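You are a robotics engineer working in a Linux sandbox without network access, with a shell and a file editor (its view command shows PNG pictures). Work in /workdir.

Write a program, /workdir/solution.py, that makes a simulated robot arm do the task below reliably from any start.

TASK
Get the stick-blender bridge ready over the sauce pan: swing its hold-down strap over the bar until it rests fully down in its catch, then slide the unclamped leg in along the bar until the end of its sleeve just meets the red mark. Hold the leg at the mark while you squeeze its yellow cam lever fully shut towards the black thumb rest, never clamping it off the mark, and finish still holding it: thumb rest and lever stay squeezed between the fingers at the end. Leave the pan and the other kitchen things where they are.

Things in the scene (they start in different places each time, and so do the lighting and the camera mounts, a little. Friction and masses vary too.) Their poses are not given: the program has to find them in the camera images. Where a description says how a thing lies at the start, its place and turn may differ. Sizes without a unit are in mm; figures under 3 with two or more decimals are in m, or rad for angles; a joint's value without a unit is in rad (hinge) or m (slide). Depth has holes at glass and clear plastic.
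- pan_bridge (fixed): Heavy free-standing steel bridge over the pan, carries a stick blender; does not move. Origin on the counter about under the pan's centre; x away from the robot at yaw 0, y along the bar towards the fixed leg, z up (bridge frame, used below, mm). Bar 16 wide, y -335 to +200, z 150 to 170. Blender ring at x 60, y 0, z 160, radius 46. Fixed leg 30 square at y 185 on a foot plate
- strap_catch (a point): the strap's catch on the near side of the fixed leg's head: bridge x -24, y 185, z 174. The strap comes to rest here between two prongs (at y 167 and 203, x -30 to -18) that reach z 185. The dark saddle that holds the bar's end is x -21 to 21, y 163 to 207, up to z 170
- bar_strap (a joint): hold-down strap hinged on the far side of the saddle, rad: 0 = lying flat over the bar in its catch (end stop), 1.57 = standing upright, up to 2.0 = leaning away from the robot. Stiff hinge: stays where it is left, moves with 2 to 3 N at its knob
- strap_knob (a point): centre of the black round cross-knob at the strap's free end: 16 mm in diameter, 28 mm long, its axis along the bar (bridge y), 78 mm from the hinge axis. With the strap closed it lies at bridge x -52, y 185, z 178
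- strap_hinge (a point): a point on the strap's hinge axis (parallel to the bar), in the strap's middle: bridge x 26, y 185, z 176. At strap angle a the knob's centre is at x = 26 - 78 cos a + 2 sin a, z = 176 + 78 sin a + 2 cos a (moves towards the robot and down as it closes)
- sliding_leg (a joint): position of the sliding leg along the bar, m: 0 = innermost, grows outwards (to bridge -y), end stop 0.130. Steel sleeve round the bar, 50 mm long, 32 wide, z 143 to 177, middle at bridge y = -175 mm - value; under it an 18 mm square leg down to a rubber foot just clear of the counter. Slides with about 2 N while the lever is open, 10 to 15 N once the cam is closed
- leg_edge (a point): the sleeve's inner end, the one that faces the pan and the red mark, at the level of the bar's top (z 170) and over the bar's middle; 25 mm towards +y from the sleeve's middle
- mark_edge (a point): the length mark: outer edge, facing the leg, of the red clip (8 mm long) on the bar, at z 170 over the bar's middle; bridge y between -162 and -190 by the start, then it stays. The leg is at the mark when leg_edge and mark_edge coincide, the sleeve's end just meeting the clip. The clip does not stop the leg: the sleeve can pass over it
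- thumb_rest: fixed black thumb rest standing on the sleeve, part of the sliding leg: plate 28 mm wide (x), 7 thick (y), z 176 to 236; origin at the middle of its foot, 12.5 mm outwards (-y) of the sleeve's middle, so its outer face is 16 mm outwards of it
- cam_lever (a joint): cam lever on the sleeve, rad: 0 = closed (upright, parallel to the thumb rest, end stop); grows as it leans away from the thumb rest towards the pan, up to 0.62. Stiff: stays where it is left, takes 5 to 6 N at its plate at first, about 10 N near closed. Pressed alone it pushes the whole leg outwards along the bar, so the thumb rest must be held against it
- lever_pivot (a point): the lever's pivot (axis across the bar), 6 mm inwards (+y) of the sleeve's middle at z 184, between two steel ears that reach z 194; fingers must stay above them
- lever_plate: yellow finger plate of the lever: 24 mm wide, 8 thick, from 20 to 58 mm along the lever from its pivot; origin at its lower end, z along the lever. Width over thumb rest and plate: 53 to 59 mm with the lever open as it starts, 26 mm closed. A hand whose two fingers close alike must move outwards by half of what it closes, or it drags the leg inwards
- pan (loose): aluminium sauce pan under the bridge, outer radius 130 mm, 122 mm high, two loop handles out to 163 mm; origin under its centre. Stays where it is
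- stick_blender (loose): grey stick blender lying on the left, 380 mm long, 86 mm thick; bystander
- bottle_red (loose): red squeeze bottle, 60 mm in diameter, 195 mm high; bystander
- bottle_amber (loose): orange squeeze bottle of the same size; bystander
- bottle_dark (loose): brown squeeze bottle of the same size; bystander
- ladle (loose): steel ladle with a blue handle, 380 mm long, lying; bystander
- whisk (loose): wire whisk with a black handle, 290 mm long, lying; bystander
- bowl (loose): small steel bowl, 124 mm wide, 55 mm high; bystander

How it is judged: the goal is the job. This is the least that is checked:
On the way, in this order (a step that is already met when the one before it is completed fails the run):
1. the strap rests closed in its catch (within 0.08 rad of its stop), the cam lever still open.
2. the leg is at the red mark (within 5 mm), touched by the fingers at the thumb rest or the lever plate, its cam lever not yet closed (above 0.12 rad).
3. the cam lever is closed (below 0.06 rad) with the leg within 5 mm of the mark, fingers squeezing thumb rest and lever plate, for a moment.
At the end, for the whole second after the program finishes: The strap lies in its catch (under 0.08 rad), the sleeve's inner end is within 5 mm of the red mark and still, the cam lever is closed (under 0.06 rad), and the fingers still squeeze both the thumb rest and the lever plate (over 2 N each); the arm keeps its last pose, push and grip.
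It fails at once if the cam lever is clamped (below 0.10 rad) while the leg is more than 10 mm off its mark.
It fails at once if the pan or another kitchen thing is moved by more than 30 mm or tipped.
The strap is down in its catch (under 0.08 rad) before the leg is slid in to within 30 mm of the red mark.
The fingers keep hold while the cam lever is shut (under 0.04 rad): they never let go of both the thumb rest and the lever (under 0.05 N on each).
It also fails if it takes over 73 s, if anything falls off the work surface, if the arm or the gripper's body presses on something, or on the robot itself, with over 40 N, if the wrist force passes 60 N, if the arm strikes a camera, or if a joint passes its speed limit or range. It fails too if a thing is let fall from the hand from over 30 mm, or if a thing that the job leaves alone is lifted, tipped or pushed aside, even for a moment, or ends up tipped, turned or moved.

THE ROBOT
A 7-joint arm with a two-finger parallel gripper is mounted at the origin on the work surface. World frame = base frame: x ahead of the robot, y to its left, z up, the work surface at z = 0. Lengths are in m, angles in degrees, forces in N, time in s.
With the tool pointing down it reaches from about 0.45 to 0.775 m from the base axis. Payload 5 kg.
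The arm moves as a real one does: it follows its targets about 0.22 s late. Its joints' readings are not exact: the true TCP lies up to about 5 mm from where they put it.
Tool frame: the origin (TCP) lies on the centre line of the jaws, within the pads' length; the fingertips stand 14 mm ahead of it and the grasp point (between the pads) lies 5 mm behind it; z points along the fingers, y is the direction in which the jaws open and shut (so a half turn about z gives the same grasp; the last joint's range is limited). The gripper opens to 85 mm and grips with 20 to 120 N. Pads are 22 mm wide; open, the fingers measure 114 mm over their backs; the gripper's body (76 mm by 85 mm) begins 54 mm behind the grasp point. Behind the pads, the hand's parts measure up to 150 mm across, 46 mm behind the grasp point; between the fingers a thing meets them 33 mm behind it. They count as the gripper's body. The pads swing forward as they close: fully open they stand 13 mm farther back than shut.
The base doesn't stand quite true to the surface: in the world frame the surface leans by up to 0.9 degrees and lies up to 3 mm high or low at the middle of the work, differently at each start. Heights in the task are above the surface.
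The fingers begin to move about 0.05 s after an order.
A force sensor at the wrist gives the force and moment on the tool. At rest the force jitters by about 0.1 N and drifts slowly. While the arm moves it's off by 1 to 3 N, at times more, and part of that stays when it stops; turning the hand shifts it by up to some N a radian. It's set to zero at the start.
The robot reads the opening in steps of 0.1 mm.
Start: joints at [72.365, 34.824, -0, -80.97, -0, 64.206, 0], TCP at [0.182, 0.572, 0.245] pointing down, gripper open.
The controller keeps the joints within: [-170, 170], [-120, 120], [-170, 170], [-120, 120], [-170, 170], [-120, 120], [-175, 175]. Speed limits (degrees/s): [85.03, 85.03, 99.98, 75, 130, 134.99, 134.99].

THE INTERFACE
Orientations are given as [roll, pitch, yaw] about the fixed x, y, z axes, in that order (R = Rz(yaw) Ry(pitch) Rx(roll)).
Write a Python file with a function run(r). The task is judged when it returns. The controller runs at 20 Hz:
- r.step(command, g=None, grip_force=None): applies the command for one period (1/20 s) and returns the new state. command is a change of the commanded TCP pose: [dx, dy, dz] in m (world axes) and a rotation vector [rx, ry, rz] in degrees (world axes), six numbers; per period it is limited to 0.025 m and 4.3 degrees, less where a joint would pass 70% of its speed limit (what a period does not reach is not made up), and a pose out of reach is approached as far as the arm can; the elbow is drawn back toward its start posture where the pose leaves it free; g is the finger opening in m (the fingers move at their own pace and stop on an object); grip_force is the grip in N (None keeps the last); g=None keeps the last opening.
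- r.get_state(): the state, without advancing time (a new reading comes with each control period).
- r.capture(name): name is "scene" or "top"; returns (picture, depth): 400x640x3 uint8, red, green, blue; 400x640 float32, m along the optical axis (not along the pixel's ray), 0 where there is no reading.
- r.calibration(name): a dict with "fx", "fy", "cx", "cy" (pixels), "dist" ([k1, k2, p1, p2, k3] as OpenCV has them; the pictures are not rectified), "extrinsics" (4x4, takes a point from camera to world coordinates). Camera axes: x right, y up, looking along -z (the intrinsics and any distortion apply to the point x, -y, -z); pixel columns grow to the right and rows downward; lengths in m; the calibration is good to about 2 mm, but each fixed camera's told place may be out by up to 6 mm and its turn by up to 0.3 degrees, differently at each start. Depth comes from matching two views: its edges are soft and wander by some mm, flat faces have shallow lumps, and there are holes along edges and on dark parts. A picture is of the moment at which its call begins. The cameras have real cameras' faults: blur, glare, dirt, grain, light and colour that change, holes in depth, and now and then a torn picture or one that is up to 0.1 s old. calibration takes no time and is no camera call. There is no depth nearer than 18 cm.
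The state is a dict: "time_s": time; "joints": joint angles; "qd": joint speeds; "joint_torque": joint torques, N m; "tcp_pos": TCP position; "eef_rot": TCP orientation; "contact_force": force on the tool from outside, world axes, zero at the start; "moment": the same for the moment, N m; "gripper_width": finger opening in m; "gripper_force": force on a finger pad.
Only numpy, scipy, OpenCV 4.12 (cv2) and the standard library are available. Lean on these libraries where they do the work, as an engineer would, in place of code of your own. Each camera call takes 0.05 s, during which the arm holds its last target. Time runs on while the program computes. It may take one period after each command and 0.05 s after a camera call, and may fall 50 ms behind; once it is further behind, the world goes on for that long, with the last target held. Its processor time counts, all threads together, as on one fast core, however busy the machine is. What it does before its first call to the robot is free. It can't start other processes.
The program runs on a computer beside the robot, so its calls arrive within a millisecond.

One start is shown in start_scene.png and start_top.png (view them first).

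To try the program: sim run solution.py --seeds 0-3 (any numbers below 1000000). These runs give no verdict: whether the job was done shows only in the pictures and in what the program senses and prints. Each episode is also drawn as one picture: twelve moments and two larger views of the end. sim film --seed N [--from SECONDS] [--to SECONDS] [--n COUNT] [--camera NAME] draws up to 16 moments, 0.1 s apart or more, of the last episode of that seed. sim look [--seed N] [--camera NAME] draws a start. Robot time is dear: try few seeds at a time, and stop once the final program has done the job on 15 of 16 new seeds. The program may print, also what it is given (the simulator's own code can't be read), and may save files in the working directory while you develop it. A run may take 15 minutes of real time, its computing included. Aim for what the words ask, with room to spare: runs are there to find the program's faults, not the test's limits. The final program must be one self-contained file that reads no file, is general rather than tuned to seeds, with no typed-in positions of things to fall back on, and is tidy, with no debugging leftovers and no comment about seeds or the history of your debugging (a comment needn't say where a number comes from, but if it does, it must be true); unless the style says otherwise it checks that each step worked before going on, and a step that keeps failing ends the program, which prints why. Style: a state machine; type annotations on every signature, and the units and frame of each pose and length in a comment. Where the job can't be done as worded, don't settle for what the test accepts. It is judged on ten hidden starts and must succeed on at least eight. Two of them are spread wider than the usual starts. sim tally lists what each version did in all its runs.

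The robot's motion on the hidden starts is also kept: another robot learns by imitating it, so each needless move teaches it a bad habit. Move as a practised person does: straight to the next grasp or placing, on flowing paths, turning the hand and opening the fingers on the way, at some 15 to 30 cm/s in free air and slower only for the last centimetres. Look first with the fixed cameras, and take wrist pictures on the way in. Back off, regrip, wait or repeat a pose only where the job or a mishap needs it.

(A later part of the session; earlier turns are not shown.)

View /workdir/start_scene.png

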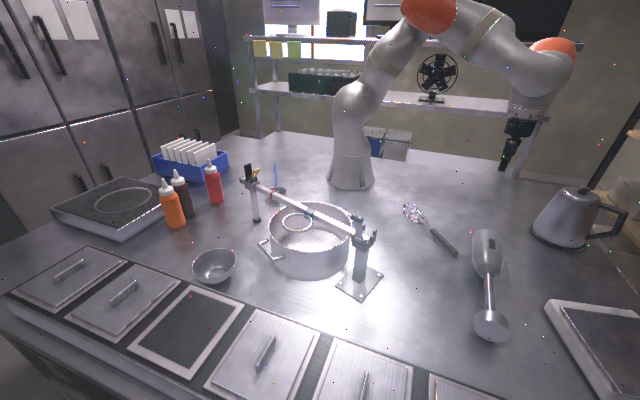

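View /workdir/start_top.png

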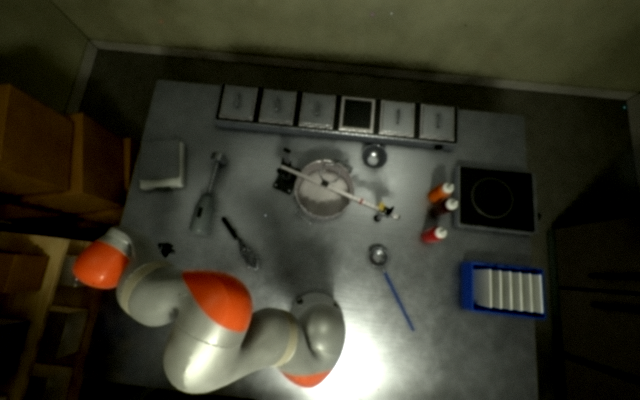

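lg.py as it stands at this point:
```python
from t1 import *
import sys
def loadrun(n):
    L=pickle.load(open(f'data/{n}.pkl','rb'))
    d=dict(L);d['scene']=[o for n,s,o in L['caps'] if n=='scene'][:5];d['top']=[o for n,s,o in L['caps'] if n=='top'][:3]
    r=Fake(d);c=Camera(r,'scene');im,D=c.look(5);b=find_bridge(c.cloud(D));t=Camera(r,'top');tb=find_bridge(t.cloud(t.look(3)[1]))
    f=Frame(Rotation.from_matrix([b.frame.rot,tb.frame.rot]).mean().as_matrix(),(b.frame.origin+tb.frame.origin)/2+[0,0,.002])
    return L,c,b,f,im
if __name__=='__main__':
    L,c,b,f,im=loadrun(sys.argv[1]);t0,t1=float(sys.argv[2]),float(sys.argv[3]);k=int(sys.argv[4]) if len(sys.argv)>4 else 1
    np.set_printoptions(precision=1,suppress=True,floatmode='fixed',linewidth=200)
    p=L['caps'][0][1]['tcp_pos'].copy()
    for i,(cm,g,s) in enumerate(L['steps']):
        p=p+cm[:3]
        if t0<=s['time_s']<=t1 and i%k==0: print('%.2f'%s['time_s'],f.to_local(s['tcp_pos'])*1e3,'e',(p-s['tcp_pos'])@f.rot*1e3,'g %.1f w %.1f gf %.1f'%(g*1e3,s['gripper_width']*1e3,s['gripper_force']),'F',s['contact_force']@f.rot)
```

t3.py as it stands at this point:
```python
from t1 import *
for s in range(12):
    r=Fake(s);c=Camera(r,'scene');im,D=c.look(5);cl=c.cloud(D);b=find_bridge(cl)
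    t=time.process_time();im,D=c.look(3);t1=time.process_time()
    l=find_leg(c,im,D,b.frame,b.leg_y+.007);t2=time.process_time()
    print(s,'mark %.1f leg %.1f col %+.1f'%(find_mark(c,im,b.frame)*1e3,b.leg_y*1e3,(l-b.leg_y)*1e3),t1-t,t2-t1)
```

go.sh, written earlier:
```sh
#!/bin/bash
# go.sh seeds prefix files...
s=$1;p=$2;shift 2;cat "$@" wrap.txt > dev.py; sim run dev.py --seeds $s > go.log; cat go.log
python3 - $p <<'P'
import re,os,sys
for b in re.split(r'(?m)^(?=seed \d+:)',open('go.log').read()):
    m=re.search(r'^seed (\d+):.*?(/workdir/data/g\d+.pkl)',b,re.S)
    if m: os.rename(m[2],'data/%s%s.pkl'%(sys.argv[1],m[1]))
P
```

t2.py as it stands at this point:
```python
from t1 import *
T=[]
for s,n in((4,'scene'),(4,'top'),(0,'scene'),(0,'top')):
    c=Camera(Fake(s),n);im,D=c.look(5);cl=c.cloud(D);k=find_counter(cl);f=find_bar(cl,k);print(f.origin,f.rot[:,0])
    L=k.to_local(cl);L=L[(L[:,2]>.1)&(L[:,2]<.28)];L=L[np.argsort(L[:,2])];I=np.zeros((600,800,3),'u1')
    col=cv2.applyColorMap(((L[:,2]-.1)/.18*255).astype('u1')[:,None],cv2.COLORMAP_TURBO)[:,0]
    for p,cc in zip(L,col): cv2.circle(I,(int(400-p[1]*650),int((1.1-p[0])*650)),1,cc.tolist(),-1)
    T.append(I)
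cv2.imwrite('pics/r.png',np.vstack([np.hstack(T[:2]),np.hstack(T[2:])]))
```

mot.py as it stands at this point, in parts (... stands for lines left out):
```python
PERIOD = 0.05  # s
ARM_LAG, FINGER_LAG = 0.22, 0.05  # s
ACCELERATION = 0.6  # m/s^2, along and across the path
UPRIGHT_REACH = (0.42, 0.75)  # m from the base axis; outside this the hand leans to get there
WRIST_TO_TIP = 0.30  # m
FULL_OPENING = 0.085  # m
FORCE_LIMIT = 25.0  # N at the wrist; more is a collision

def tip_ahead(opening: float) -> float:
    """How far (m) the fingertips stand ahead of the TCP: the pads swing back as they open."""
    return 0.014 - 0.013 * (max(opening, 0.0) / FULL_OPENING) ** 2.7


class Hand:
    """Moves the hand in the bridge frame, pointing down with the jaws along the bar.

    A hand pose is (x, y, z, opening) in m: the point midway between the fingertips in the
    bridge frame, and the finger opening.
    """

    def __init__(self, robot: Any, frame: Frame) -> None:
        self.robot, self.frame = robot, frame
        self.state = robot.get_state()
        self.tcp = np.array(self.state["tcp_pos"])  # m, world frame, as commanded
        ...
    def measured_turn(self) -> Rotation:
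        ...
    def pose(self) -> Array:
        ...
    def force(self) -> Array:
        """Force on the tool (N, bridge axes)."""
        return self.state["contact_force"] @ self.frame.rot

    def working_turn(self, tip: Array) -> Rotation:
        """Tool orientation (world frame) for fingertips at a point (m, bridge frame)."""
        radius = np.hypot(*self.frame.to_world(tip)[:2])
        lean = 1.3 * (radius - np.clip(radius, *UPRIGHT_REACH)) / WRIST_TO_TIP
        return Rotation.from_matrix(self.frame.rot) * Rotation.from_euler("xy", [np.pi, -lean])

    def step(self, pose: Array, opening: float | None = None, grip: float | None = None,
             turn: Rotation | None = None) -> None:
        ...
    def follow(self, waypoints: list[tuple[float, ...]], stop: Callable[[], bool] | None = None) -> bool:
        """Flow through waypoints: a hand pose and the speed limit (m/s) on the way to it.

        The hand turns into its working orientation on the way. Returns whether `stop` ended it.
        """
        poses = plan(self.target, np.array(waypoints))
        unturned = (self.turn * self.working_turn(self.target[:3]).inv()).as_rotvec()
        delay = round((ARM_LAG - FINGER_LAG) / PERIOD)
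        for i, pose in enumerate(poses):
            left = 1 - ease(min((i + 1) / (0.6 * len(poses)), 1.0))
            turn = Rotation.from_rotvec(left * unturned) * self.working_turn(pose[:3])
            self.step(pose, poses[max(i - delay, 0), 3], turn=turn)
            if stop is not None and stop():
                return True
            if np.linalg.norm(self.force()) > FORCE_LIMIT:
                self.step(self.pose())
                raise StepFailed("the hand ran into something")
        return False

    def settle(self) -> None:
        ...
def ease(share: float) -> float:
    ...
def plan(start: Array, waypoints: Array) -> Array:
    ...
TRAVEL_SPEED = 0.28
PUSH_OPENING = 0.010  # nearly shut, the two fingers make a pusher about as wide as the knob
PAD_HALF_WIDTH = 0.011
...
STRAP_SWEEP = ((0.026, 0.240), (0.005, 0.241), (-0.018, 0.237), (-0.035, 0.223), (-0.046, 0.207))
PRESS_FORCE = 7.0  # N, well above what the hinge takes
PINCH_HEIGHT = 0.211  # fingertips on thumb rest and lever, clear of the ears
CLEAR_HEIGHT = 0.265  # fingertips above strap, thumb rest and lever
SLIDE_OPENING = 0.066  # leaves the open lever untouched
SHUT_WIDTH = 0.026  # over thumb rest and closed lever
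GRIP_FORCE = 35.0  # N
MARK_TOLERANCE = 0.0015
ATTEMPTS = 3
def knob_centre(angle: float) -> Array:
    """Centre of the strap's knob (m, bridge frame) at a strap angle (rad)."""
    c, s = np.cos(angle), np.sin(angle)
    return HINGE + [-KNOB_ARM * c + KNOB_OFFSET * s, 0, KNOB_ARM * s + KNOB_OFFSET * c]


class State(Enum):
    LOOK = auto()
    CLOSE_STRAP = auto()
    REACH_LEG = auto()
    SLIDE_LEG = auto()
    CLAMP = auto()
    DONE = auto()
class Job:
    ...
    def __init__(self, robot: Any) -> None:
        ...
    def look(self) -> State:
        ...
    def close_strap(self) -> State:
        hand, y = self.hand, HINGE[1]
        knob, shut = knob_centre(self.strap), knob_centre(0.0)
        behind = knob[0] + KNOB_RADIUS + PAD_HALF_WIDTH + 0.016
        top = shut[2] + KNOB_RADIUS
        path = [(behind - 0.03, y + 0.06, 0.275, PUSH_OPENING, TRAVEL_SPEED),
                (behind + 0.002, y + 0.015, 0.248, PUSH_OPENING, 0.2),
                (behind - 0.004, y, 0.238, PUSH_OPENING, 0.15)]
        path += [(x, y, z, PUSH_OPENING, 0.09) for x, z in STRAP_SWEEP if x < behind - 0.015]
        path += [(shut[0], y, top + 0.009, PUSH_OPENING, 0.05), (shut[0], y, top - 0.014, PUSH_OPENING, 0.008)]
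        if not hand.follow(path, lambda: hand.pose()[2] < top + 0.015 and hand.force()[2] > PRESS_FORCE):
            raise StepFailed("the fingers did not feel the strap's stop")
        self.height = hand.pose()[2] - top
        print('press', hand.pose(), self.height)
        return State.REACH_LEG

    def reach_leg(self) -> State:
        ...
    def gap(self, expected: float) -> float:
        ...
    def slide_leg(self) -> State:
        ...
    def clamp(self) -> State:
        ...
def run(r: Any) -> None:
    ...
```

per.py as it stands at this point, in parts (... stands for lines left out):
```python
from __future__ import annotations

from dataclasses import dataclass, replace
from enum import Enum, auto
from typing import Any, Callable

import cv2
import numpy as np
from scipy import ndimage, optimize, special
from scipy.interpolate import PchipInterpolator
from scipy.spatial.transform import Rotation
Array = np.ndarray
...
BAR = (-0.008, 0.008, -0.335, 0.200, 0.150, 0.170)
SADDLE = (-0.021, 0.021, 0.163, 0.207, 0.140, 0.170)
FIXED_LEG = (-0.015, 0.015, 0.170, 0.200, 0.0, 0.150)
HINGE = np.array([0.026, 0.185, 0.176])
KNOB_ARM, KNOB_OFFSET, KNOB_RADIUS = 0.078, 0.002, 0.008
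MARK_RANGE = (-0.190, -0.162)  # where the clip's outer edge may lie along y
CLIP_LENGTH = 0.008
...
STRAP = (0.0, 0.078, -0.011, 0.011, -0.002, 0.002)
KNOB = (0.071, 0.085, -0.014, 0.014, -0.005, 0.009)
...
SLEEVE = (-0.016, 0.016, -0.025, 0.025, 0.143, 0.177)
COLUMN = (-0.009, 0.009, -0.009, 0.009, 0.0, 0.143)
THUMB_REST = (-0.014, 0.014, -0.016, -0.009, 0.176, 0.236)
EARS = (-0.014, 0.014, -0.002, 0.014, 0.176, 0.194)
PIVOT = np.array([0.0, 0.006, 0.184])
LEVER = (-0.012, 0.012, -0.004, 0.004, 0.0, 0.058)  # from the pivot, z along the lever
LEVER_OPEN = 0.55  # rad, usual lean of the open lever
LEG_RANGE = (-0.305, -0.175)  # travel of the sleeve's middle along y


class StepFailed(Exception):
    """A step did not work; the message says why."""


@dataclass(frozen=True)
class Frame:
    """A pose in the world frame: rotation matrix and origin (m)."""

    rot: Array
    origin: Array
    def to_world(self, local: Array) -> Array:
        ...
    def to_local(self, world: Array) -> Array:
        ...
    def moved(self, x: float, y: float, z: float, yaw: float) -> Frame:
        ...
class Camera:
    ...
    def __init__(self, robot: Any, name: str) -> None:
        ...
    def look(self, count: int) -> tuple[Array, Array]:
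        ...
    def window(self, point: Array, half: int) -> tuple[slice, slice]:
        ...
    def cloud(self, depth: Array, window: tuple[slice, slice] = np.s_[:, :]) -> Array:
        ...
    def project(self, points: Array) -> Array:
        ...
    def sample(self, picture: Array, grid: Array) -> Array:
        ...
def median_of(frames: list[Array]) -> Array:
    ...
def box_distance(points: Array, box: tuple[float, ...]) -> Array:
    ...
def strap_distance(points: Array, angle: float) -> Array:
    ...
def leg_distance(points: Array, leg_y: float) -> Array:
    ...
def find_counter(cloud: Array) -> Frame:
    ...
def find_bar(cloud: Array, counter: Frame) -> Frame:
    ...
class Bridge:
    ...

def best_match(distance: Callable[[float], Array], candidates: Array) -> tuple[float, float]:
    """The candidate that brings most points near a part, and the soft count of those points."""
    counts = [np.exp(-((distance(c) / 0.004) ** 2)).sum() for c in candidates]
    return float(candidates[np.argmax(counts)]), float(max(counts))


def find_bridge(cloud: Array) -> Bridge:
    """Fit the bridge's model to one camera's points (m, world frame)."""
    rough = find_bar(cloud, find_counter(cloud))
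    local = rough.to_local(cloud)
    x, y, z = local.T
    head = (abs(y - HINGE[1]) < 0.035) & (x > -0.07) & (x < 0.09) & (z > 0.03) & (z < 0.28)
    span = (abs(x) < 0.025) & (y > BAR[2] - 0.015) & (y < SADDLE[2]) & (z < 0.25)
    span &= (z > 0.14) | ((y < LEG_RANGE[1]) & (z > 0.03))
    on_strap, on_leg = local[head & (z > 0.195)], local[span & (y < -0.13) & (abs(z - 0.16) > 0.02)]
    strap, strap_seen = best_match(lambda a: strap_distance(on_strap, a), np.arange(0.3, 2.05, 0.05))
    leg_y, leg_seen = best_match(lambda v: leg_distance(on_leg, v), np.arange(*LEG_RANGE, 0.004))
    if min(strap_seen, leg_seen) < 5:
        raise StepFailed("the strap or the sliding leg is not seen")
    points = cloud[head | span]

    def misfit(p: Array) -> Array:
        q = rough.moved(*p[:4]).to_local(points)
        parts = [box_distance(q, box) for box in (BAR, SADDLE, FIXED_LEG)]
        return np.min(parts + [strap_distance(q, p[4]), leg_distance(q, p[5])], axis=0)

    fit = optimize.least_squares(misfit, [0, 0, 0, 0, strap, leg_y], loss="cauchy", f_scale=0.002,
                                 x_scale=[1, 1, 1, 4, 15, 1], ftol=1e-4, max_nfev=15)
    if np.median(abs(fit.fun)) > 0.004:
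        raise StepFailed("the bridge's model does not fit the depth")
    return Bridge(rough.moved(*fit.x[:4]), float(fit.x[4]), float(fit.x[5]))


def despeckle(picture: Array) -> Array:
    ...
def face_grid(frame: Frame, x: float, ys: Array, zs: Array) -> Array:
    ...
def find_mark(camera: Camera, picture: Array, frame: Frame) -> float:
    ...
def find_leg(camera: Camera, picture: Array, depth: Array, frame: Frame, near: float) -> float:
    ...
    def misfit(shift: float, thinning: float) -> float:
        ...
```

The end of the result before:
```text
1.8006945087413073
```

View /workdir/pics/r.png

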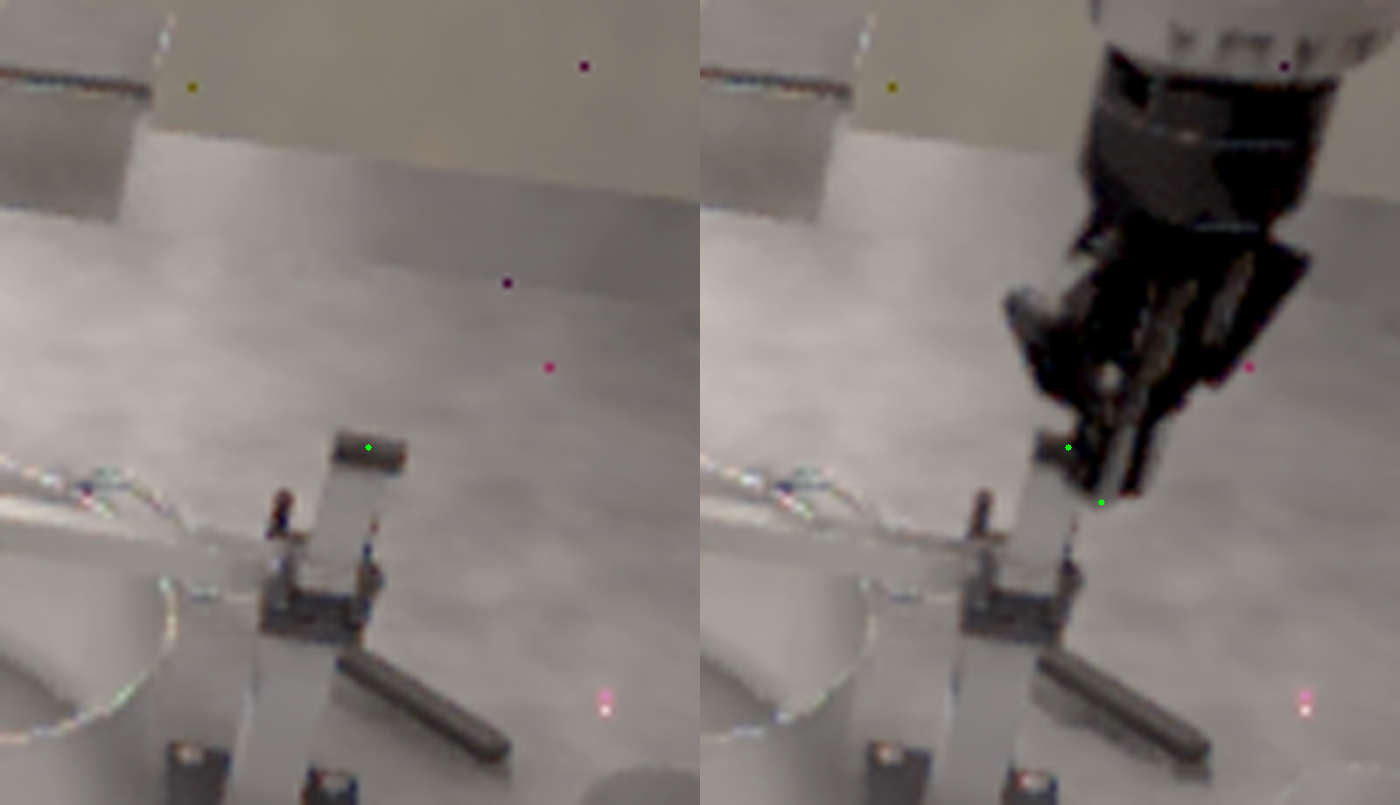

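```bash
cd /workdir; rm data/b10.pkl; cat > hc.py <<'E'
from lg import *
def toolcloud(c,s,D):
    R=Rotation.from_euler('xyz',s['eef_rot'],degrees=True).as_matrix()
    return Frame(R,s['tcp_pos']).to_local(c.cloud(D))
if __name__=='__main__':
  rows=[]
  for name,i in(('a2',0),('a2',6),('a2',-1),('b11',-1)):
    L,c,b,f,im=loadrun(name);s,o=[(s,o) for n,s,o in L['caps'] if n=='scene'][i]
    P=toolcloud(c,s,o[1]);P=P[(np.hypot(P[:,0],P[:,1])<.09)&(P[:,2]<.03)&(P[:,2]>-.26)];T=[]
    I=np.full((330,330,3),255,'u1')
    for p in P: cv2.circle(I,(int(100+np.hypot(*p[:2])*2000),int(290+p[2]*1100)),1,(0,0,0),-1)
    T.append(I)
    for z in(-.075,-.105,-.135,-.165,-.195):
        I=np.full((330,330,3),255,'u1');cv2.circle(I,(165,165),int(.0375*2200),(0,200,0));cv2.putText(I,str(z),(5,15),0,.5,(0,0,255))
        for p in P[abs(P[:,2]-z)<.012]: cv2.circle(I,(int(165+p[1]*2200),int(165+p[0]*2200)),1,(0,0,0),-1)
        T.append(I)
    rows.append(np.hstack(T))
  cv2.imwrite('pics/r.png',np.vstack(rows))
E
python3 hc.py
```

View /workdir/pics/r.png

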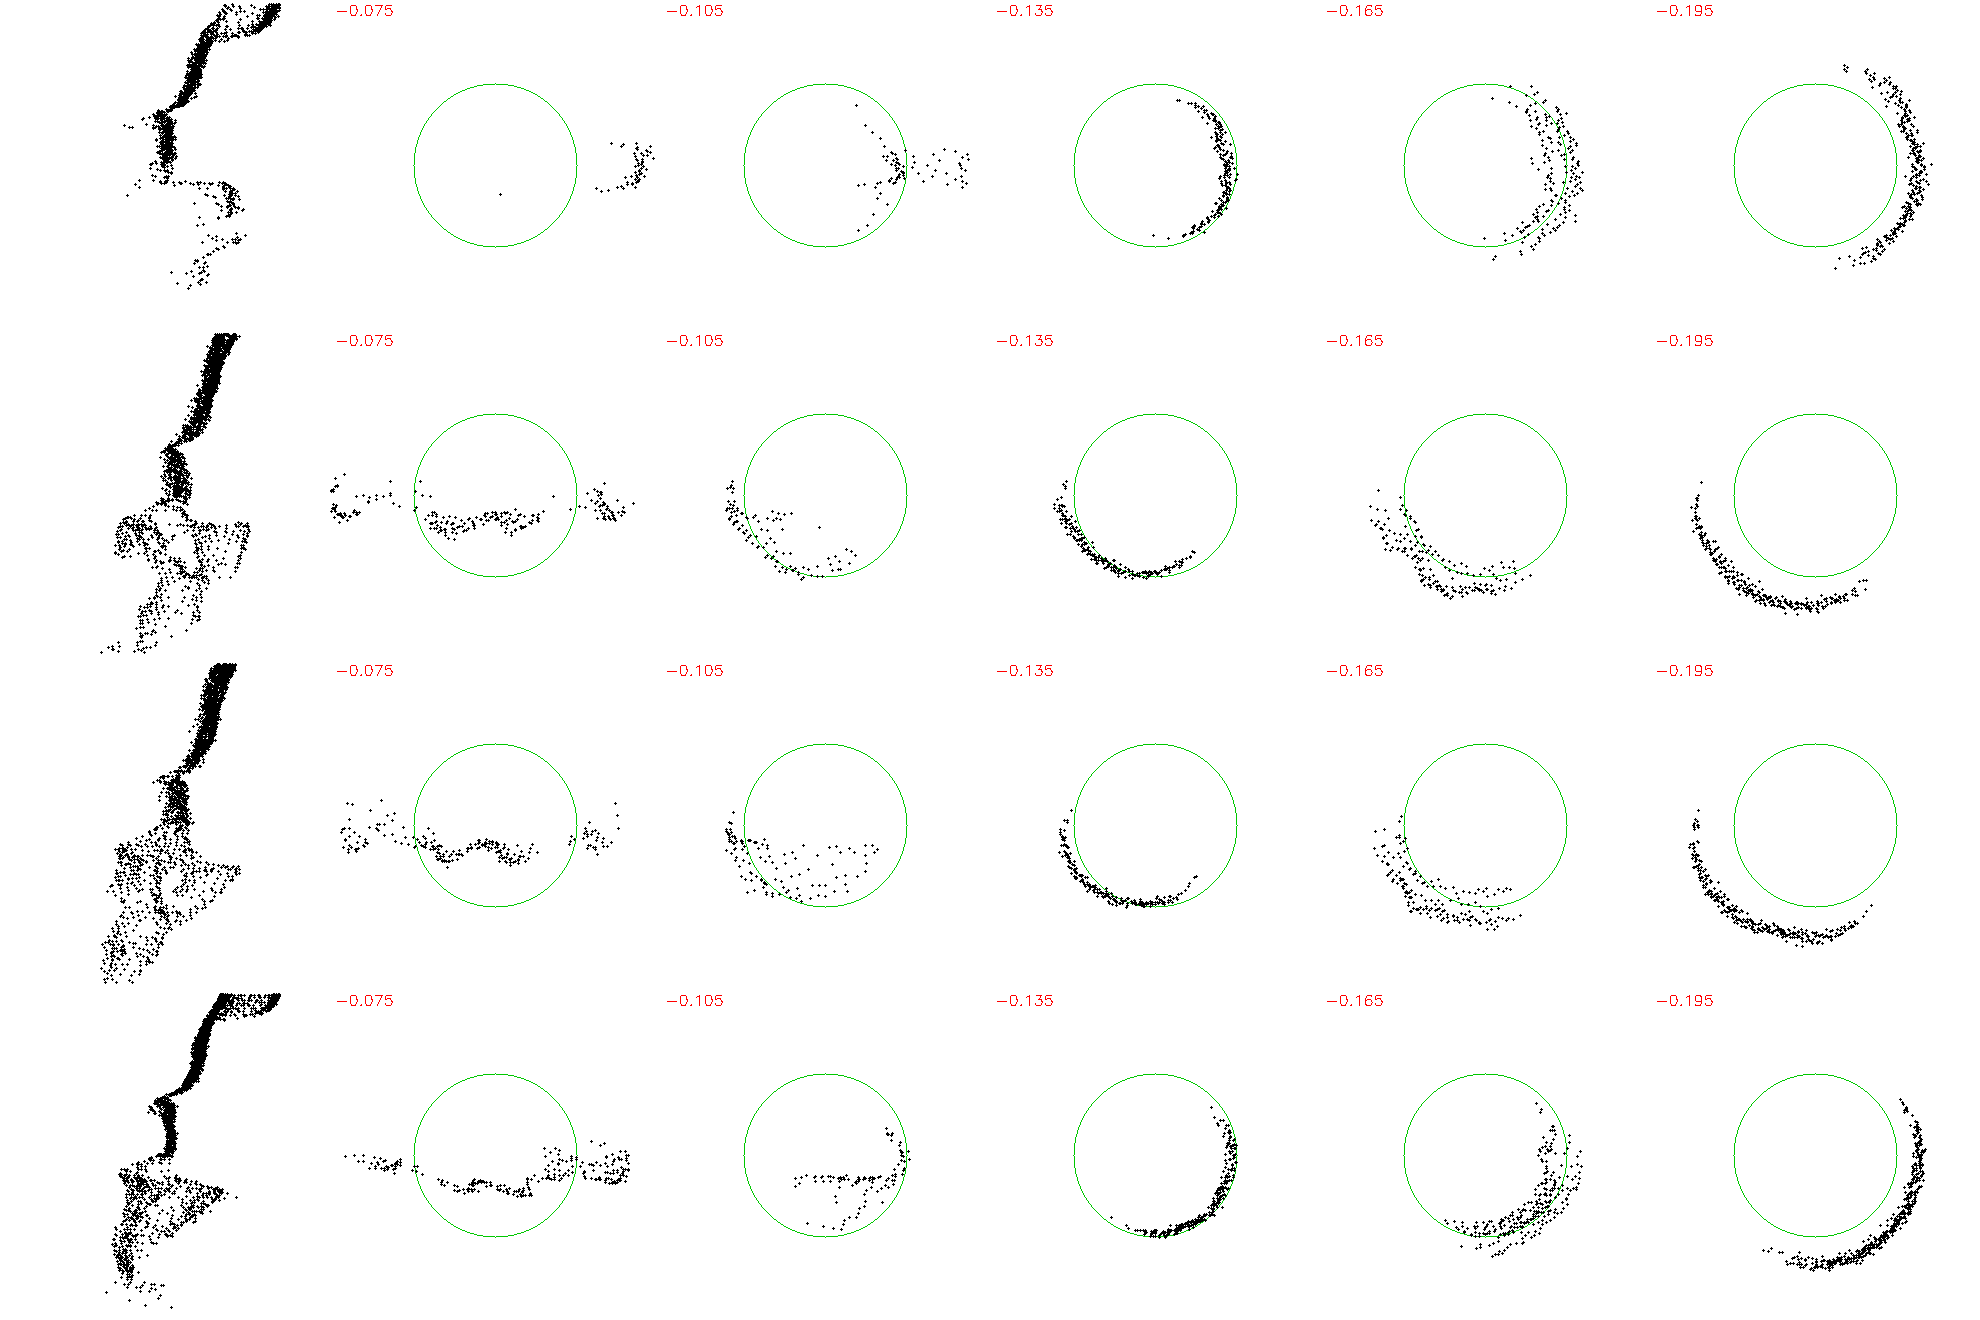

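```bash
cd /workdir; cat > hc2.py <<'E'
from hc import *
def fit(P,z0,z1,r=None,slope=0):
    Q=P[(P[:,2]>z0)&(P[:,2]<z1)&(np.hypot(P[:,0],P[:,1])<.075)]
    f=optimize.least_squares(lambda p:np.hypot(Q[:,0]-p[0],Q[:,1]-p[1])-(r or p[2])-slope*(Q[:,2]-(z0+z1)/2),[0,0,.04],loss='cauchy',f_scale=.002)
    return np.round(np.r_[f.x,np.median(abs(f.fun))]*1e3,1),len(Q)
for name,i in(('a2',0),('a2',5),('a2',6),('a2',9),('a2',-1),('b11',0),('b11',-1)):
    L,c,b,f,im=loadrun(name);s,o=[(s,o) for n,s,o in L['caps'] if n=='scene'][i]
    P=toolcloud(c,s,o[1]);R=Rotation.from_euler('xyz',s['eef_rot'],degrees=True)
    a=fit(P,-.148,-.116,.036)
    print(name,i,fit(P,-.148,-.116),a,fit(P,-.215,-.18,None,-.17),'world',R.apply([*a[0][:2],0]).round(1), 'avg-scene',((f.origin-b.frame.origin)*1e3).round(1))
for k in range(12):
    r=Fake(k);c=Camera(r,'scene');P=toolcloud(c,r.d['st'],c.look(5)[1]);print(k,fit(P,-.148,-.116),fit(P,-.148,-.116,.036),fit(P,-.215,-.18,None,-.17),fit(P,-.215,-.18,.05,-.17))
E
python3 hc2.py
```

```text
a2 0 (array([ 1.5, -0. , 33.7,  1.2]), 248) (array([ 1.4, -2.8, 40. ,  1.3]), 248) (array([ 0.3, -1.1, 48.4,  1.2]), 430) world [-2.2  2.2 -0. ] avg-scene [4.  4.2 5.8]
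a2 5 (array([ 1.8, -6.6, 34.2,  1.1]), 251) (array([-0. , -5.6, 40. ,  1.1]), 251) (array([-1. , -5.9, 50.9,  0.8]), 416) world [-0.7  5.5  0.1] avg-scene [4.  4.2 5.8]
a2 6 (array([-1.4, -5.4, 37.1,  0.9]), 259) (array([-0.3, -5.9, 40. ,  0.9]), 259) (array([ 1.1, -5. , 49.5,  0.8]), 412) world [-1.1  5.8  0.1] avg-scene [4.  4.2 5.8]
a2 9 (array([ 1.4, -6.4, 34.9,  0.9]), 228) (array([ 0.3, -5.8, 40. ,  1. ]), 228) (array([ 1.7, -7.3, 48.3,  0.8]), 421) world [-0.5  5.8  0.1] avg-scene [4.  4.2 5.8]
a2 -1 (array([ 0.4, -7.1, 35.4,  0.8]), 261) (array([-0.2, -6.9, 40. ,  0.8]), 261) (array([ 1.1, -5.5, 50.2,  1. ]), 431) world [-1.1  6.8  0.1] avg-scene [4.  4.2 5.8]
b11 0 (array([-6.2,  6.9, 31. ,  1.2]), 191) (array([-7.8,  1.4, 40. ,  1.4]), 191) (array([-5. ,  1.2, 48.6,  1.1]), 448) world [-1.  -7.9  0. ] avg-scene [-4.9  1.2  1.3]
b11 -1 (array([ 1. ,  0.2, 34.6,  0.8]), 336) (array([-0.1, -1. , 40. ,  0.9]), 336) (array([ 1.7, -0.7, 48. ,  0.9]), 655) world [-0.8  0.7 -0. ] avg-scene [-4.9  1.2  1.3]
0 (array([-0.8,  2.3, 33.5,  0.9]), 192) (array([-0.8, -0.5, 40. ,  0.8]), 192) (array([-1.6,  2.7, 45.2,  0.9]), 404) (array([-2. , -2.7, 40. ,  1.1]), 404)
1 (array([-1.5,  2.4, 33.6,  0.9]), 240) (array([-1.3, -0.4, 40. ,  0.8]), 240) (array([-1.5,  0. , 49.3,  1. ]), 440) (array([-1.5, -0.7, 40. ,  1. ]), 440)
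2 (array([ 1.1,  0.1, 33.9,  0.7]), 256) (array([ 1. , -2.3, 40. ,  0.8]), 256) (array([ 0.2, -0.8, 48.5,  0.9]), 441) (array([ 0.1, -2.6, 40. ,  0.9]), 441)
3 (array([ 0.5,  5.1, 33.1,  0.8]), 251) (array([ 0.5,  1.8, 40. ,  0.8]), 251) (array([ 0.2,  7.1, 46.6,  0.8]), 442) (array([ 0. ,  3.1, 40. ,  1. ]), 442)
4 (array([-1.4, -0.3, 35.6,  0.8]), 195) (array([-1.4, -0.8, 40. ,  0.8]), 195) (array([-2.9,  3.3, 45.1,  1. ]), 375) (array([-3.8, -2.1, 40. ,  1.1]), 375)
5 (array([-1.5,  8. , 32.6,  0.9]), 227) (array([-1.5,  4. , 40. ,  1. ]), 227) (array([-3.8,  4.5, 49.7,  1.1]), 439) (array([-3.9,  4.1, 40. ,  1.1]), 439)
6 (array([-1.6,  0.5, 35.1,  0.9]), 251) (array([-1.7, -0.5, 40. ,  0.9]), 251) (array([-1.4, -0.1, 48.8,  1. ]), 428) (array([-1.4, -1.6, 40. ,  0.9]), 428)
7 (array([ 0.5, -4. , 34.7,  1. ]), 268) (array([ 0.4, -5.5, 40. ,  1. ]), 268) (array([ 2. , -4.4, 48. ,  0.8]), 486) (array([ 2. , -6.9, 40. ,  0.9]), 486)
8 (array([ 1.5,  7.1, 34.2,  0.9]), 236) (array([ 1.2,  5.1, 40. ,  0.9]), 236) (array([ 3.4,  7.1, 47.3,  0.8]), 427) (array([ 3.2,  3.9, 40. ,  0.9]), 427)
9 (array([-3.3, -5. , 34.2,  0.9]), 232) (array([-3.8, -7.1, 40. ,  0.9]), 232) (array([ -0.7, -10.3,  51.5,   1. ]), 442) (array([-0.5, -8.7, 40. ,  1. ]), 442)
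10 (array([ 3.6, -0.8, 35.6,  0.9]), 245) (array([ 3.6, -1.3, 40. ,  0.9]), 245) (array([ 3.7, -2.5, 49.6,  0.8]), 454) (array([ 3.7, -3. , 40. ,  0.8]), 454)
11 (array([-5.4,  6.4, 32.1,  0.8]), 229) (array([-6.3,  1.8, 40. ,  0.9]), 229) (array([-5.2,  1.8, 48.6,  0.7]), 455) (array([-5.3,  0.2, 40. ,  0.8]), 455)
```

```bash
cd /workdir; cat > mid.py <<'E'


def find_hand(camera: Camera, depth: Array, tool: Frame) -> Array:
    """Sideways shift (m, world axes) of the hand in the depth from `tool`, its pose as read.

    The gripper's coupling and the wrist's flange are round about the tool's axis.
    """
    local = tool.to_local(camera.cloud(depth, camera.window(tool.to_world([0, 0, -0.165]), 60)))
    behind = -local[:, 2]
    coupling, flange = (behind > 0.116) & (behind < 0.148), (behind > 0.180) & (behind < 0.215)
    keep = (coupling | flange) & (np.hypot(local[:, 0], local[:, 1]) < 0.075)
    if keep.sum() < 100:
        raise StepFailed("the hand is not seen")
    radius = np.where(coupling, 0.0355, 0.0465 + 0.17 * (behind - 0.180))[keep]
    fit = optimize.least_squares(lambda c: np.linalg.norm(local[keep, :2] - c, axis=1) - radius,
                                 [0, 0], loss="cauchy", f_scale=0.002, ftol=1e-4)
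    if np.median(abs(fit.fun)) > 0.003 or np.linalg.norm(fit.x) > 0.025:
        raise StepFailed("the hand is not seen where the arm's readings put it")
    return tool.rot[:, :2] @ fit.x


def strap_is_up(camera: Camera, depth: Array, frame: Frame) -> bool:
    """Whether anything of the strap stands clearly above its closed height."""
    x, y, z = frame.to_local(camera.cloud(depth, camera.window(frame.to_world(HINGE), 60))).T
    return ((abs(x) < 0.08) & (abs(y - HINGE[1]) < 0.018) & (z > 0.194) & (z < 0.27)).sum() >= 8
E
cat > mot.py <<'E'


# ---- The hand ----
PERIOD = 0.05  # s
FINGER_DELAY = 3  # periods by which finger orders are held back, as the arm lags more than they do
ACCELERATION = 0.6  # m/s^2, along and across the path
TURN_RATE = np.radians(50)  # rad/s, mean
UPRIGHT_REACH = (0.42, 0.75)  # m from the base axis; outside this the hand leans to get there
LEAN_RATE = 4.3  # rad of lean per m outside UPRIGHT_REACH
FULL_OPENING = 0.085  # m
GRIP_FORCE = 40.0  # N
FORCE_LIMIT = 25.0  # N at the wrist; more is a collision
YIELD_FORCE = 6.0  # N along the bar; a yielding hand gives way to more than this
YIELD_RATE = 1.2e-5  # m per period and N


def tip_ahead(opening: float) -> float:
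    """How far (m) the fingertips stand ahead of the TCP: the pads swing back as they open."""
    return 0.014 - 0.013 * (max(opening, 0.0) / FULL_OPENING) ** 2.4


def plan(start: Array, waypoints: Array, turn: float) -> tuple[Array, Array]:
    """A smooth path from rest to rest through waypoints (see Hand.follow).

    It leaves time to turn by `turn` (rad) before the first waypoint. Returns a hand pose for
    each period, and the share of that turn which is done by then.
    """
    metric = np.array([1, 1, 1, 0.5])  # a finger moves by half the change in opening
    knots = np.r_[[start], waypoints[:, :4]]
    marks = np.r_[0, np.cumsum(np.linalg.norm(np.diff(knots, axis=0) * metric, axis=1) + 1e-6)]
    path = PchipInterpolator(marks, knots)
    s = np.linspace(0, marks[-1], 500)
    points = path(s) * metric
    lengths = np.linalg.norm(np.diff(points, axis=0), axis=1) + 1e-9
    along = np.r_[0, np.cumsum(lengths)]
    curvature = np.linalg.norm(np.gradient(np.gradient(points, along, axis=0), along, axis=0), axis=1)

    limits = waypoints[:, 4].copy()
    limits[0] = min(limits[0], max(marks[1] * TURN_RATE / (turn + 1e-9), 0.02))
    squared = limits[np.searchsorted(marks[1:-1], s)] ** 2
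    squared = np.minimum(squared, np.maximum(ACCELERATION / (curvature + 1e-6), 0.05**2))
    squared[[0, -1]] = 0
    speed = np.sqrt((squared + 2 * ACCELERATION * abs(along[:, None] - along)).min(1))
    times = np.r_[0, np.cumsum(2 * lengths / (speed[1:] + speed[:-1]))]
    ticks = np.interp(np.linspace(0, times[-1], int(times[-1] / PERIOD) + 2)[1:], times, s)
    share = np.minimum(ticks / marks[1], 1)
    return path(ticks), share**2 * (3 - 2 * share)


class Hand:
    """Moves the hand in the bridge frame, pointing down with the jaws along the bar.

    A hand pose is (x, y, z, opening) in m: the point midway between the fingertips in the
    bridge frame, and the finger opening.
    """

    def __init__(self, robot: Any, frame: Frame) -> None:
        self.robot = robot
        self.frame = frame  # the bridge frame, in the world frame of the arm's own readings
        self.tcp = self.tool().origin  # m, world frame, as commanded
        self.turn = Rotation.from_matrix(self.tool().rot)  # tool in the world frame, as commanded
        self.target = self.pose()  # hand pose, as commanded
        self.openings = deque([self.target[3]] * FINGER_DELAY)  # m, orders not yet passed on

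    def tool(self) -> Frame:
        """The tool frame in the world frame, as the arm reads it."""
        state = self.robot.get_state()
        rot = Rotation.from_euler("xyz", state["eef_rot"], degrees=True).as_matrix()
        return Frame(rot, np.array(state["tcp_pos"]))

    def pose(self) -> Array:
        """The hand pose as the arm reads it."""
        opening = self.robot.get_state()["gripper_width"]
        return np.r_[self.frame.to_local(self.tool().to_world([0, 0, tip_ahead(opening)])), opening]

    def force(self) -> Array:
        """Force on the tool (N, bridge axes)."""
        return self.robot.get_state()["contact_force"] @ self.frame.rot

    def pad_force(self) -> float:
        """Force on a finger pad (N)."""
        return float(self.robot.get_state()["gripper_force"])

    def correct_frame(self, error: Array) -> None:
        """Take note that the hand is really `error` (m, bridge axes) from where pose() puts it."""
        self.frame = self.frame.moved(*-error, 0.0)
        self.target = self.target + np.r_[error, 0]

    def working_turn(self, tip: Array) -> Rotation:
        """Tool orientation (world frame) for fingertips at a point (m, bridge frame)."""
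        radius = np.hypot(*self.frame.to_world(tip)[:2])
        lean = LEAN_RATE * (radius - np.clip(radius, *UPRIGHT_REACH))
        return Rotation.from_matrix(self.frame.rot) * Rotation.from_euler("xy", [np.pi, -lean])

    def step(self, pose: Array, turn: Rotation | None = None) -> None:
        """Command a hand pose for one period, with a tool orientation (world frame) or the last."""
        turn = self.turn if turn is None else turn
        tcp = self.frame.to_world(pose[:3]) - turn.apply([0, 0, tip_ahead(pose[3])])
        command = np.r_[tcp - self.tcp, (turn * self.turn.inv()).as_rotvec(degrees=True)]
        self.openings.append(pose[3])
        self.robot.step(command, float(self.openings.popleft()), GRIP_FORCE)
        self.tcp, self.turn, self.target = tcp, turn, np.array(pose)

    def follow(self, waypoints: list[tuple[float, ...]], until: Callable[[], bool] | None = None,
               yielding: bool = False) -> bool:
        """Flow through waypoints: each a hand pose and the speed limit (m/s) on the way to it.

        A yielding hand gives way along the bar. Returns whether `until` ended the move.
        """
        unturned = (self.turn * self.working_turn(self.target[:3]).inv()).as_rotvec()
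        given = np.zeros(4)
        for pose, share in zip(*plan(self.target, np.array(waypoints), np.linalg.norm(unturned))):
            turn = Rotation.from_rotvec((1 - share) * unturned) * self.working_turn(pose[:3])
            self.step(pose + given, turn)
            if until is not None and until():
                return True
            force = self.force()
            if np.linalg.norm(force) > FORCE_LIMIT:
                self.step(self.pose() + np.r_[0.003 * force / np.linalg.norm(force), 0])
                raise StepFailed("the hand ran into something")
            if yielding:
                given[1] += YIELD_RATE * (force[1] - np.clip(force[1], -YIELD_FORCE, YIELD_FORCE))
        return False

    def settle(self) -> None:
        """Hold the target until arm and fingers have caught up with it."""
        for count in range(1, 15):
            before = self.pose()
            self.step(self.target)
            if count > FINGER_DELAY and np.abs(self.pose() - before).max() < 0.0003:
                break
        if np.linalg.norm(self.tool().origin - self.tcp) > 0.004:  # the arm dropped part of a move
            self.tcp, self.turn = self.tool().origin, Rotation.from_matrix(self.tool().rot)
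            self.target = self.pose()


# ---- The job. Lengths in m, bridge frame; speeds in m/s. ----
TRAVEL_SPEED = 0.28
CLEAR_HEIGHT = 0.275  # fingertips above strap, thumb rest and lever
PUSH_OPENING = 0.010  # nearly shut, the two fingers make a pusher about as wide as the knob
RUN_UP = 0.048  # from the knob's centre to the fingers' centre when they come down behind it
# Fingertip (x, z): behind the knob at first, then riding over it and down with it.
STRAP_SWEEP = ((0.026, 0.240), (0.005, 0.241), (-0.018, 0.237), (-0.035, 0.223), (-0.046, 0.207))
PRESS_FORCE = 6.0  # N, well above what the strap's hinge takes
OPEN_WIDTH = 0.056  # over thumb rest and open lever
SLIDE_OPENING = 0.066  # leaves the open lever untouched
HOLD_OPENING = 0.050  # both fingers touch, the cam is still free
SHUT_OPENING = 0.023  # a little under the closed width, so that the fingers keep squeezing
SHUT_WIDTH = 0.027  # at most, over thumb rest and closed lever
# Opening and fingertip height in the squeeze. The hand rises with the lever's tip, since a pad
# that rubs down on the leaning lever all but jams it.
SQUEEZE = ((0.060, 0.204), (0.053, 0.2085), (0.043, 0.2135), (SHUT_OPENING, 0.215))
PINCH_HEIGHT = SQUEEZE[0][1]
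STOP_SHORT = 0.0025  # the slide ends this far before the mark; the rest is measured first
NEAR_MARK = 0.002  # the squeeze may begin this close to where the slide should end
AT_MARK = 0.003  # the clamped sleeve must be this close to the mark
ATTEMPTS = 3


def knob_centre(angle: float) -> Array:
    """Centre of the strap's knob (m, bridge frame) at a strap angle (rad)."""
    c, s = np.cos(angle), np.sin(angle)
    return HINGE + [-KNOB_ARM * c + KNOB_OFFSET * s, 0, KNOB_ARM * s + KNOB_OFFSET * c]


class State(Enum):
    LOOK = auto()
    CLOSE_STRAP = auto()
    REACH_LEG = auto()
    SLIDE_LEG = auto()
    TRIM_LEG = auto()
    CLAMP = auto()
    BACK_OFF = auto()
    DONE = auto()


class Job:
    """One method for each state; it returns the next state or raises StepFailed."""

    hand: Hand
    view: Frame  # the bridge frame as the scene camera sees it, in the world frame
    strap: float  # rad
    leg_y: float  # m, bridge frame: the sleeve's middle before the slide
    goal_y: float  # m, bridge frame: the sleeve's middle when its end meets the mark
    gap: float  # m from the sleeve's end to the mark, as last seen; negative when past it

    def __init__(self, robot: Any) -> None:
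        self.robot = robot
        self.scene, self.top = Camera(robot, "scene"), Camera(robot, "top")
        self.strap_closed = False

    def look(self) -> State:
        """Find bridge, strap, leg and mark. The cameras' errors differ, so their mean is used."""
        picture, depth = self.scene.look(5)
        side = find_bridge(self.scene.cloud(depth))
        above = find_bridge(self.top.cloud(self.top.look(3)[1]))
        if np.linalg.norm(side.frame.origin - above.frame.origin) > 0.035:
            raise StepFailed("the two cameras disagree about the bridge")
        self.view, self.strap = side.frame, side.strap
        self.leg_y = find_leg(self.scene, picture, depth, self.view, side.leg_y)
        self.goal_y = find_mark(self.scene, picture, self.view) - SLEEVE[3]
        rot = Rotation.from_matrix([side.frame.rot, above.frame.rot]).mean().as_matrix()
        origin = (side.frame.origin + above.frame.origin) / 2 + [0, 0, THIN_PART_SAG]
        self.hand = Hand(self.robot, Frame(rot, origin))
        return State.CLOSE_STRAP

    def register_hand(self, depth: Array) -> None:
        """Tie the hand's x and y to the scene camera's view, which cancels the calibration errors."""
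        tool, pose = self.hand.tool(), self.hand.pose()
        tip = tool.to_world([0, 0, tip_ahead(pose[3])]) + find_hand(self.scene, depth, tool)
        self.hand.correct_frame((self.view.to_local(tip) - pose[:3]) * [1, 1, 0])

    def close_strap(self) -> State:
        """Swing in behind the knob, push it over and press it down until the stop is felt."""
        hand = self.hand
        behind = knob_centre(self.strap)[0] + RUN_UP
        end_x, y, knob_top = knob_centre(0.0) + [0, 0, KNOB_RADIUS]
        path = [(behind - 0.02, y + 0.065, CLEAR_HEIGHT, PUSH_OPENING, TRAVEL_SPEED),
                (behind + 0.002, y + 0.015, 0.247, PUSH_OPENING, 0.2),
                (behind - 0.005, y, 0.238, PUSH_OPENING, 0.15)]
        path += [(x, y, z, PUSH_OPENING, 0.09) for x, z in STRAP_SWEEP if x < behind - 0.02]
        path += [(end_x, y, knob_top + 0.008, PUSH_OPENING, 0.05),
                 (end_x, y, knob_top - 0.013, PUSH_OPENING, 0.008)]
        if not hand.follow(path, lambda: hand.pose()[2] < knob_top + 0.012 and hand.force()[2] > PRESS_FORCE):
            raise StepFailed("the fingers did not feel the strap's stop")
        pressed = hand.pose()
        hand.step(pressed + [0, 0, 0.002, 0])
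        self.register_hand(self.scene.look(1)[1])
        if np.any(abs(hand.pose()[:2] - [end_x, y]) > [0.014, 0.020]):
            raise StepFailed("the fingers pressed beside the strap's knob")
        hand.correct_frame(np.array([0, 0, knob_top - pressed[2]]))
        self.strap_closed = True
        return State.REACH_LEG

    def reach_leg(self) -> State:
        """Arc along the bar, opening on the way, and come down astride thumb rest and lever."""
        x, y, z, opening = self.hand.target
        middle = self.leg_y + THUMB_REST[2] + OPEN_WIDTH / 2
        path = []
        if y > 0:
            path += [(x, y - 0.005, z + 0.025, opening, 0.2),
                     (x / 2, y - 0.12, CLEAR_HEIGHT - 0.02, 0.03, TRAVEL_SPEED),
                     (0, middle + 0.06, CLEAR_HEIGHT - 0.005, FULL_OPENING, TRAVEL_SPEED)]
        path += [(0, middle + 0.001, CLEAR_HEIGHT - 0.022, FULL_OPENING, 0.2),
                 (0, middle, PINCH_HEIGHT + 0.015, FULL_OPENING, 0.11),
                 (0, middle, PINCH_HEIGHT, FULL_OPENING, 0.08)]
        self.hand.follow(path)
        depth = self.scene.look(1)[1]
        if strap_is_up(self.scene, depth, self.view):
            self.strap_closed = False
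            raise StepFailed("the strap is not down in its catch")
        self.register_hand(depth)
        return State.SLIDE_LEG

    def measure_gap(self) -> None:
        """See how far the sleeve's end is from the mark; the outer pad is at the thumb rest."""
        _, y, _, opening = self.hand.pose()
        held_y = y - opening / 2 - THUMB_REST[2]
        self.gap = self.goal_y - find_leg(self.scene, *self.scene.look(3), self.view, held_y)

    def slide_leg(self) -> State:
        """Push the leg in by its thumb rest with the outer finger, to just short of the mark."""
        x = self.hand.target[0]
        end = self.goal_y - STOP_SHORT + THUMB_REST[2] + SLIDE_OPENING / 2
        self.hand.follow([(x, end - 0.006, PINCH_HEIGHT, SLIDE_OPENING, 0.09),
                          (x, end, PINCH_HEIGHT, SLIDE_OPENING, 0.025)], yielding=True)
        self.hand.settle()
        self.measure_gap()
        if self.gap > 0.015:
            raise StepFailed("the leg did not come along with the finger")
        return State.CLAMP if self.near_mark() else State.TRIM_LEG

    def near_mark(self) -> bool:
        """Whether the squeeze's first stretch, before the cam bites, can make up the gap."""
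        return -NEAR_MARK < self.gap < STOP_SHORT + NEAR_MARK

    def squeeze_to(self, opening: float) -> None:
        """Make up the gap, then close to an opening (m) with the outer pad standing still."""
        x, y, z, now = self.hand.pose()
        outer = y - now / 2 + self.gap
        stages = [stage for stage in SQUEEZE if opening < stage[0] < now]
        stages.append((opening, np.interp(opening, *zip(*SQUEEZE[::-1]))))
        self.hand.follow([(x, outer + w / 2, height, w, 0.024) for w, height in stages], yielding=True)
        self.hand.settle()

    def trim_leg(self) -> State:
        """After a slide that ended off the mark: hold the leg from both sides and shift it."""
        self.measure_gap()
        self.squeeze_to(HOLD_OPENING)
        self.measure_gap()
        if abs(self.gap) > AT_MARK:
            raise StepFailed(f"the leg stays {1000 * self.gap:.1f} mm from the mark")
        return State.CLAMP

    def clamp(self) -> State:
        """Squeeze the lever shut at the mark, and keep hold."""
        self.squeeze_to(SHUT_OPENING)
        self.gap = 0.0  # made up; a repeat must not add it again
        self.measure_gap()
        width = self.hand.pose()[3]
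        if width > SHUT_WIDTH:
            raise StepFailed(f"the lever is not shut: the fingers are {1000 * width:.1f} mm apart")
        if self.hand.pad_force() < 5.0:
            raise StepFailed("the fingers do not squeeze thumb rest and lever")
        if abs(self.gap) > AT_MARK:
            raise StepFailed(f"the clamped leg is {1000 * self.gap:.1f} mm from the mark")
        return State.DONE

    def back_off(self) -> State:
        """After a mishap: rise clear, look again, and take up the job where it stands."""
        x, y, _, opening = self.hand.target
        opening = FULL_OPENING if y < 0 else opening
        self.hand.follow([(x, y, CLEAR_HEIGHT + 0.02, opening, 0.12)])
        self.hand.settle()
        picture, depth = self.scene.look(3)
        self.register_hand(depth)
        cloud = self.view.to_local(self.scene.cloud(depth))
        if not self.strap_closed:
            self.strap = find_strap(cloud)
            return State.CLOSE_STRAP
        self.leg_y = find_leg(self.scene, picture, depth, self.view, rough_leg(cloud))
        return State.REACH_LEG


def run(r: Any) -> None:
    """Run the state machine; a step that keeps failing ends the program."""
    job = Job(r)
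    table: dict[State, tuple[Callable[[], State], State]] = {  # action, next state if it fails
        State.LOOK: (job.look, State.LOOK),
        State.CLOSE_STRAP: (job.close_strap, State.BACK_OFF),
        State.REACH_LEG: (job.reach_leg, State.BACK_OFF),
        State.SLIDE_LEG: (job.slide_leg, State.BACK_OFF),
        State.TRIM_LEG: (job.trim_leg, State.TRIM_LEG),
        State.CLAMP: (job.clamp, State.CLAMP),
        State.BACK_OFF: (job.back_off, State.BACK_OFF),
    }
    failures: Counter[State] = Counter()
    state = State.LOOK
    while state is not State.DONE:
        action, fallback = table[state]
        try:
            state = action()
        except StepFailed as reason:
            failures[state] += 1
            print(f"{state.name} failed: {reason}")
            if failures[state] == ATTEMPTS:
                print(f"Giving up: {state.name} failed {ATTEMPTS} times.")
                return
            state = fallback
    print(f"Done: strap down, lever shut and held, sleeve {1000 * job.gap:+.1f} mm from the mark.")
E
python3 - <<'E'
s=open('per.py').read()
s='''"""Close the blender bridge's strap, slide its leg to the red mark and clamp it there.

The bridge is found by fitting its known shape to both cameras' depth. The nearly shut fingers
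push the strap over until they feel its stop. The open hand then comes down astride thumb rest
and lever, pushes the leg in with the outer finger, and squeezes the lever shut while that finger
stands still. Mark, leg and hand are all measured in the scene camera, so its errors cancel.
"""
'''+s.replace("from dataclasses import dataclass, replace","from collections import Counter, deque\nfrom dataclasses import dataclass")
s=s.replace("along y\n\n\nclass StepF","along y\nTHIN_PART_SAG = 0.002  # soft depth edges make the thin bar seem this much lower than it is\n\n\nclass StepF")
a=s.index("    on_strap, on_leg =");b=s.index("    points = cloud[head | span]")
s=s[:a]+s[b:]
s=s.replace("    fit = optimize.least_squares(misfit, [0, 0, 0, 0, strap, leg_y], loss","    guess = [0, 0, 0, 0, find_strap(local), rough_leg(local)]\n    fit = optimize.least_squares(misfit, guess, loss")
s=s.replace('''def find_bridge(''','''def find_strap(points: Array) -> float:
    """Rough angle (rad) of the strap, from points (m, bridge frame)."""
    x, y, z = points.T
    near = points[(abs(x) < 0.09) & (abs(y - HINGE[1]) < 0.035) & (z > 0.19) & (z < 0.28)]
    angle, seen = best_match(lambda a: strap_distance(near, a), np.arange(0.0, 2.05, 0.05))
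    return angle if seen >= 5 else 0.0


def rough_leg(points: Array) -> float:
    """Rough bridge y (m) of the sleeve's middle, from points (m, bridge frame)."""
    x, y, z = points.T
    near = points[(abs(x) < 0.025) & (y > BAR[2]) & (y < -0.13) & (abs(z - 0.14) < 0.11) & (abs(z - 0.16) > 0.02)]
    leg_y, seen = best_match(lambda v: leg_distance(near, v), np.arange(*LEG_RANGE, 0.004))
    if seen < 5:
        raise StepFailed("the sliding leg is not seen")
    return leg_y


def find_bridge(''')
open('per.py','w').write(s)
E
cat > dbg.py <<'E'

_cf=Hand.correct_frame
def _c(s,e): print('t %.2f corr'%s.robot.get_state()['time_s'],np.round(e*1e3,1));_cf(s,e)
Hand.correct_frame=_c
_mg=Job.measure_gap
def _m(s):
    _mg(s);p=s.hand.pose();print('t %.2f gap seen %.1f by hand %.1f w %.1f pad %.1f F'%(s.robot.get_state()['time_s'],s.gap*1e3,(s.goal_y-(p[1]-p[3]/2+.016))*1e3,p[3]*1e3,s.hand.pad_force()),np.round(s.hand.force(),1))
Job.measure_gap=_m
_lk=Job.look
def _l(s):
    o=_lk(s);f=s.view;print('bridge',np.round(f.origin*1e3),'yaw %.0f strap %.2f leg %.0f goal %.1f Rmax %.3f Rmin %.3f'%(np.degrees(np.arctan2(f.rot[1,0],f.rot[0,0])),s.strap,s.leg_y*1e3,s.goal_y*1e3,np.hypot(*f.to_world(knob_centre(s.strap)+[RUN_UP,0,0])[:2]),np.hypot(*f.to_world([0,s.goal_y,.2])[:2])));return o
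Job.look=_l
E
cat per.py mid.py mot.py > solution.py; OMP_NUM_THREADS=1 python3 t3.py | head -3; ./go.sh 10-11 c solution.py dbg.py
```

```text
0 mark -173.2 leg -293.6 col +0.9 0.0035799780000003167 0.024364552999999844
1 mark -180.2 leg -249.5 col -3.1 0.004334757000000522 0.033208944000000074
2 mark -169.5 leg -284.7 col -0.4 0.004408836999999721 0.03687359100000087
seed 10: ran (15.24 s, 0.69 s of it while the program computed)
  peaks (forces smoothed over 0.04 s; joint_speed as a share of its limit): {'wrist_N': 16.57, 'joint_speed': 0.56}
  printed:
    bridge [559.  86.  -0.] yaw -23 strap 1.44 leg -267 goal -206.5 Rmax 0.730 Rmin 0.493
    t 6.83 corr [-1.1  3.7  0. ]
    t 6.83 corr [ 0.   0.  -1.9]
    t 9.78 corr [1.3 1.6 0. ]
    t 11.28 gap seen 5.4 by hand 2.7 w 65.9 pad 1.0 F [ 1.1 -1.8 -1.6]
    t 11.43 gap seen 5.0 by hand 2.6 w 65.9 pad 1.0 F [ 1.2 -1.8 -1.8]
    t 12.49 gap seen -0.8 by hand -2.5 w 50.0 pad 1.5 F [ 0.7  2.1 -2.9]
    t 13.84 gap seen 0.7 by hand -1.7 w 24.0 pad 39.3 F [ 0.4  5.2 -1.6]
    Done: strap down, lever shut and held, sleeve +0.7 mm from the mark.
    /workdir/data/g1799223148737886723.pkl
seed 11: ran (15.05 s, 1.3 s of it while the program computed)
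  peaks (forces smoothed over 0.04 s; joint_speed as a share of its limit): {'wrist_N': 20.04, 'joint_speed': 0.35}
  printed:
    bridge [418. 195.  -4.] yaw 3 strap 1.81 leg -259 goal -187.2 Rmax 0.632 Rmin 0.428
    t 6.61 corr [-3.3 -1.6  0. ]
    t 6.61 corr [0.  0.  0.9]
    t 9.51 corr [4.9 2.4 0. ]
    t 11.11 gap seen 3.0 by hand 2.8 w 66.1 pad 1.0 F [ 1.8 -2.1 -0.7]
    t 13.07 gap seen 0.2 by hand 0.1 w 23.8 pad 39.5 F [-0.3  3.9 -4.4]
    Done: strap down, lever shut and held, sleeve +0.2 mm from the mark.
    /workdir/data/g1799223129668915240.pkl
seed 10 drawn, picture: /workdir/pics/film_19_10.png
seed 11 drawn, picture: /workdir/pics/film_19_11.png
2 run
```

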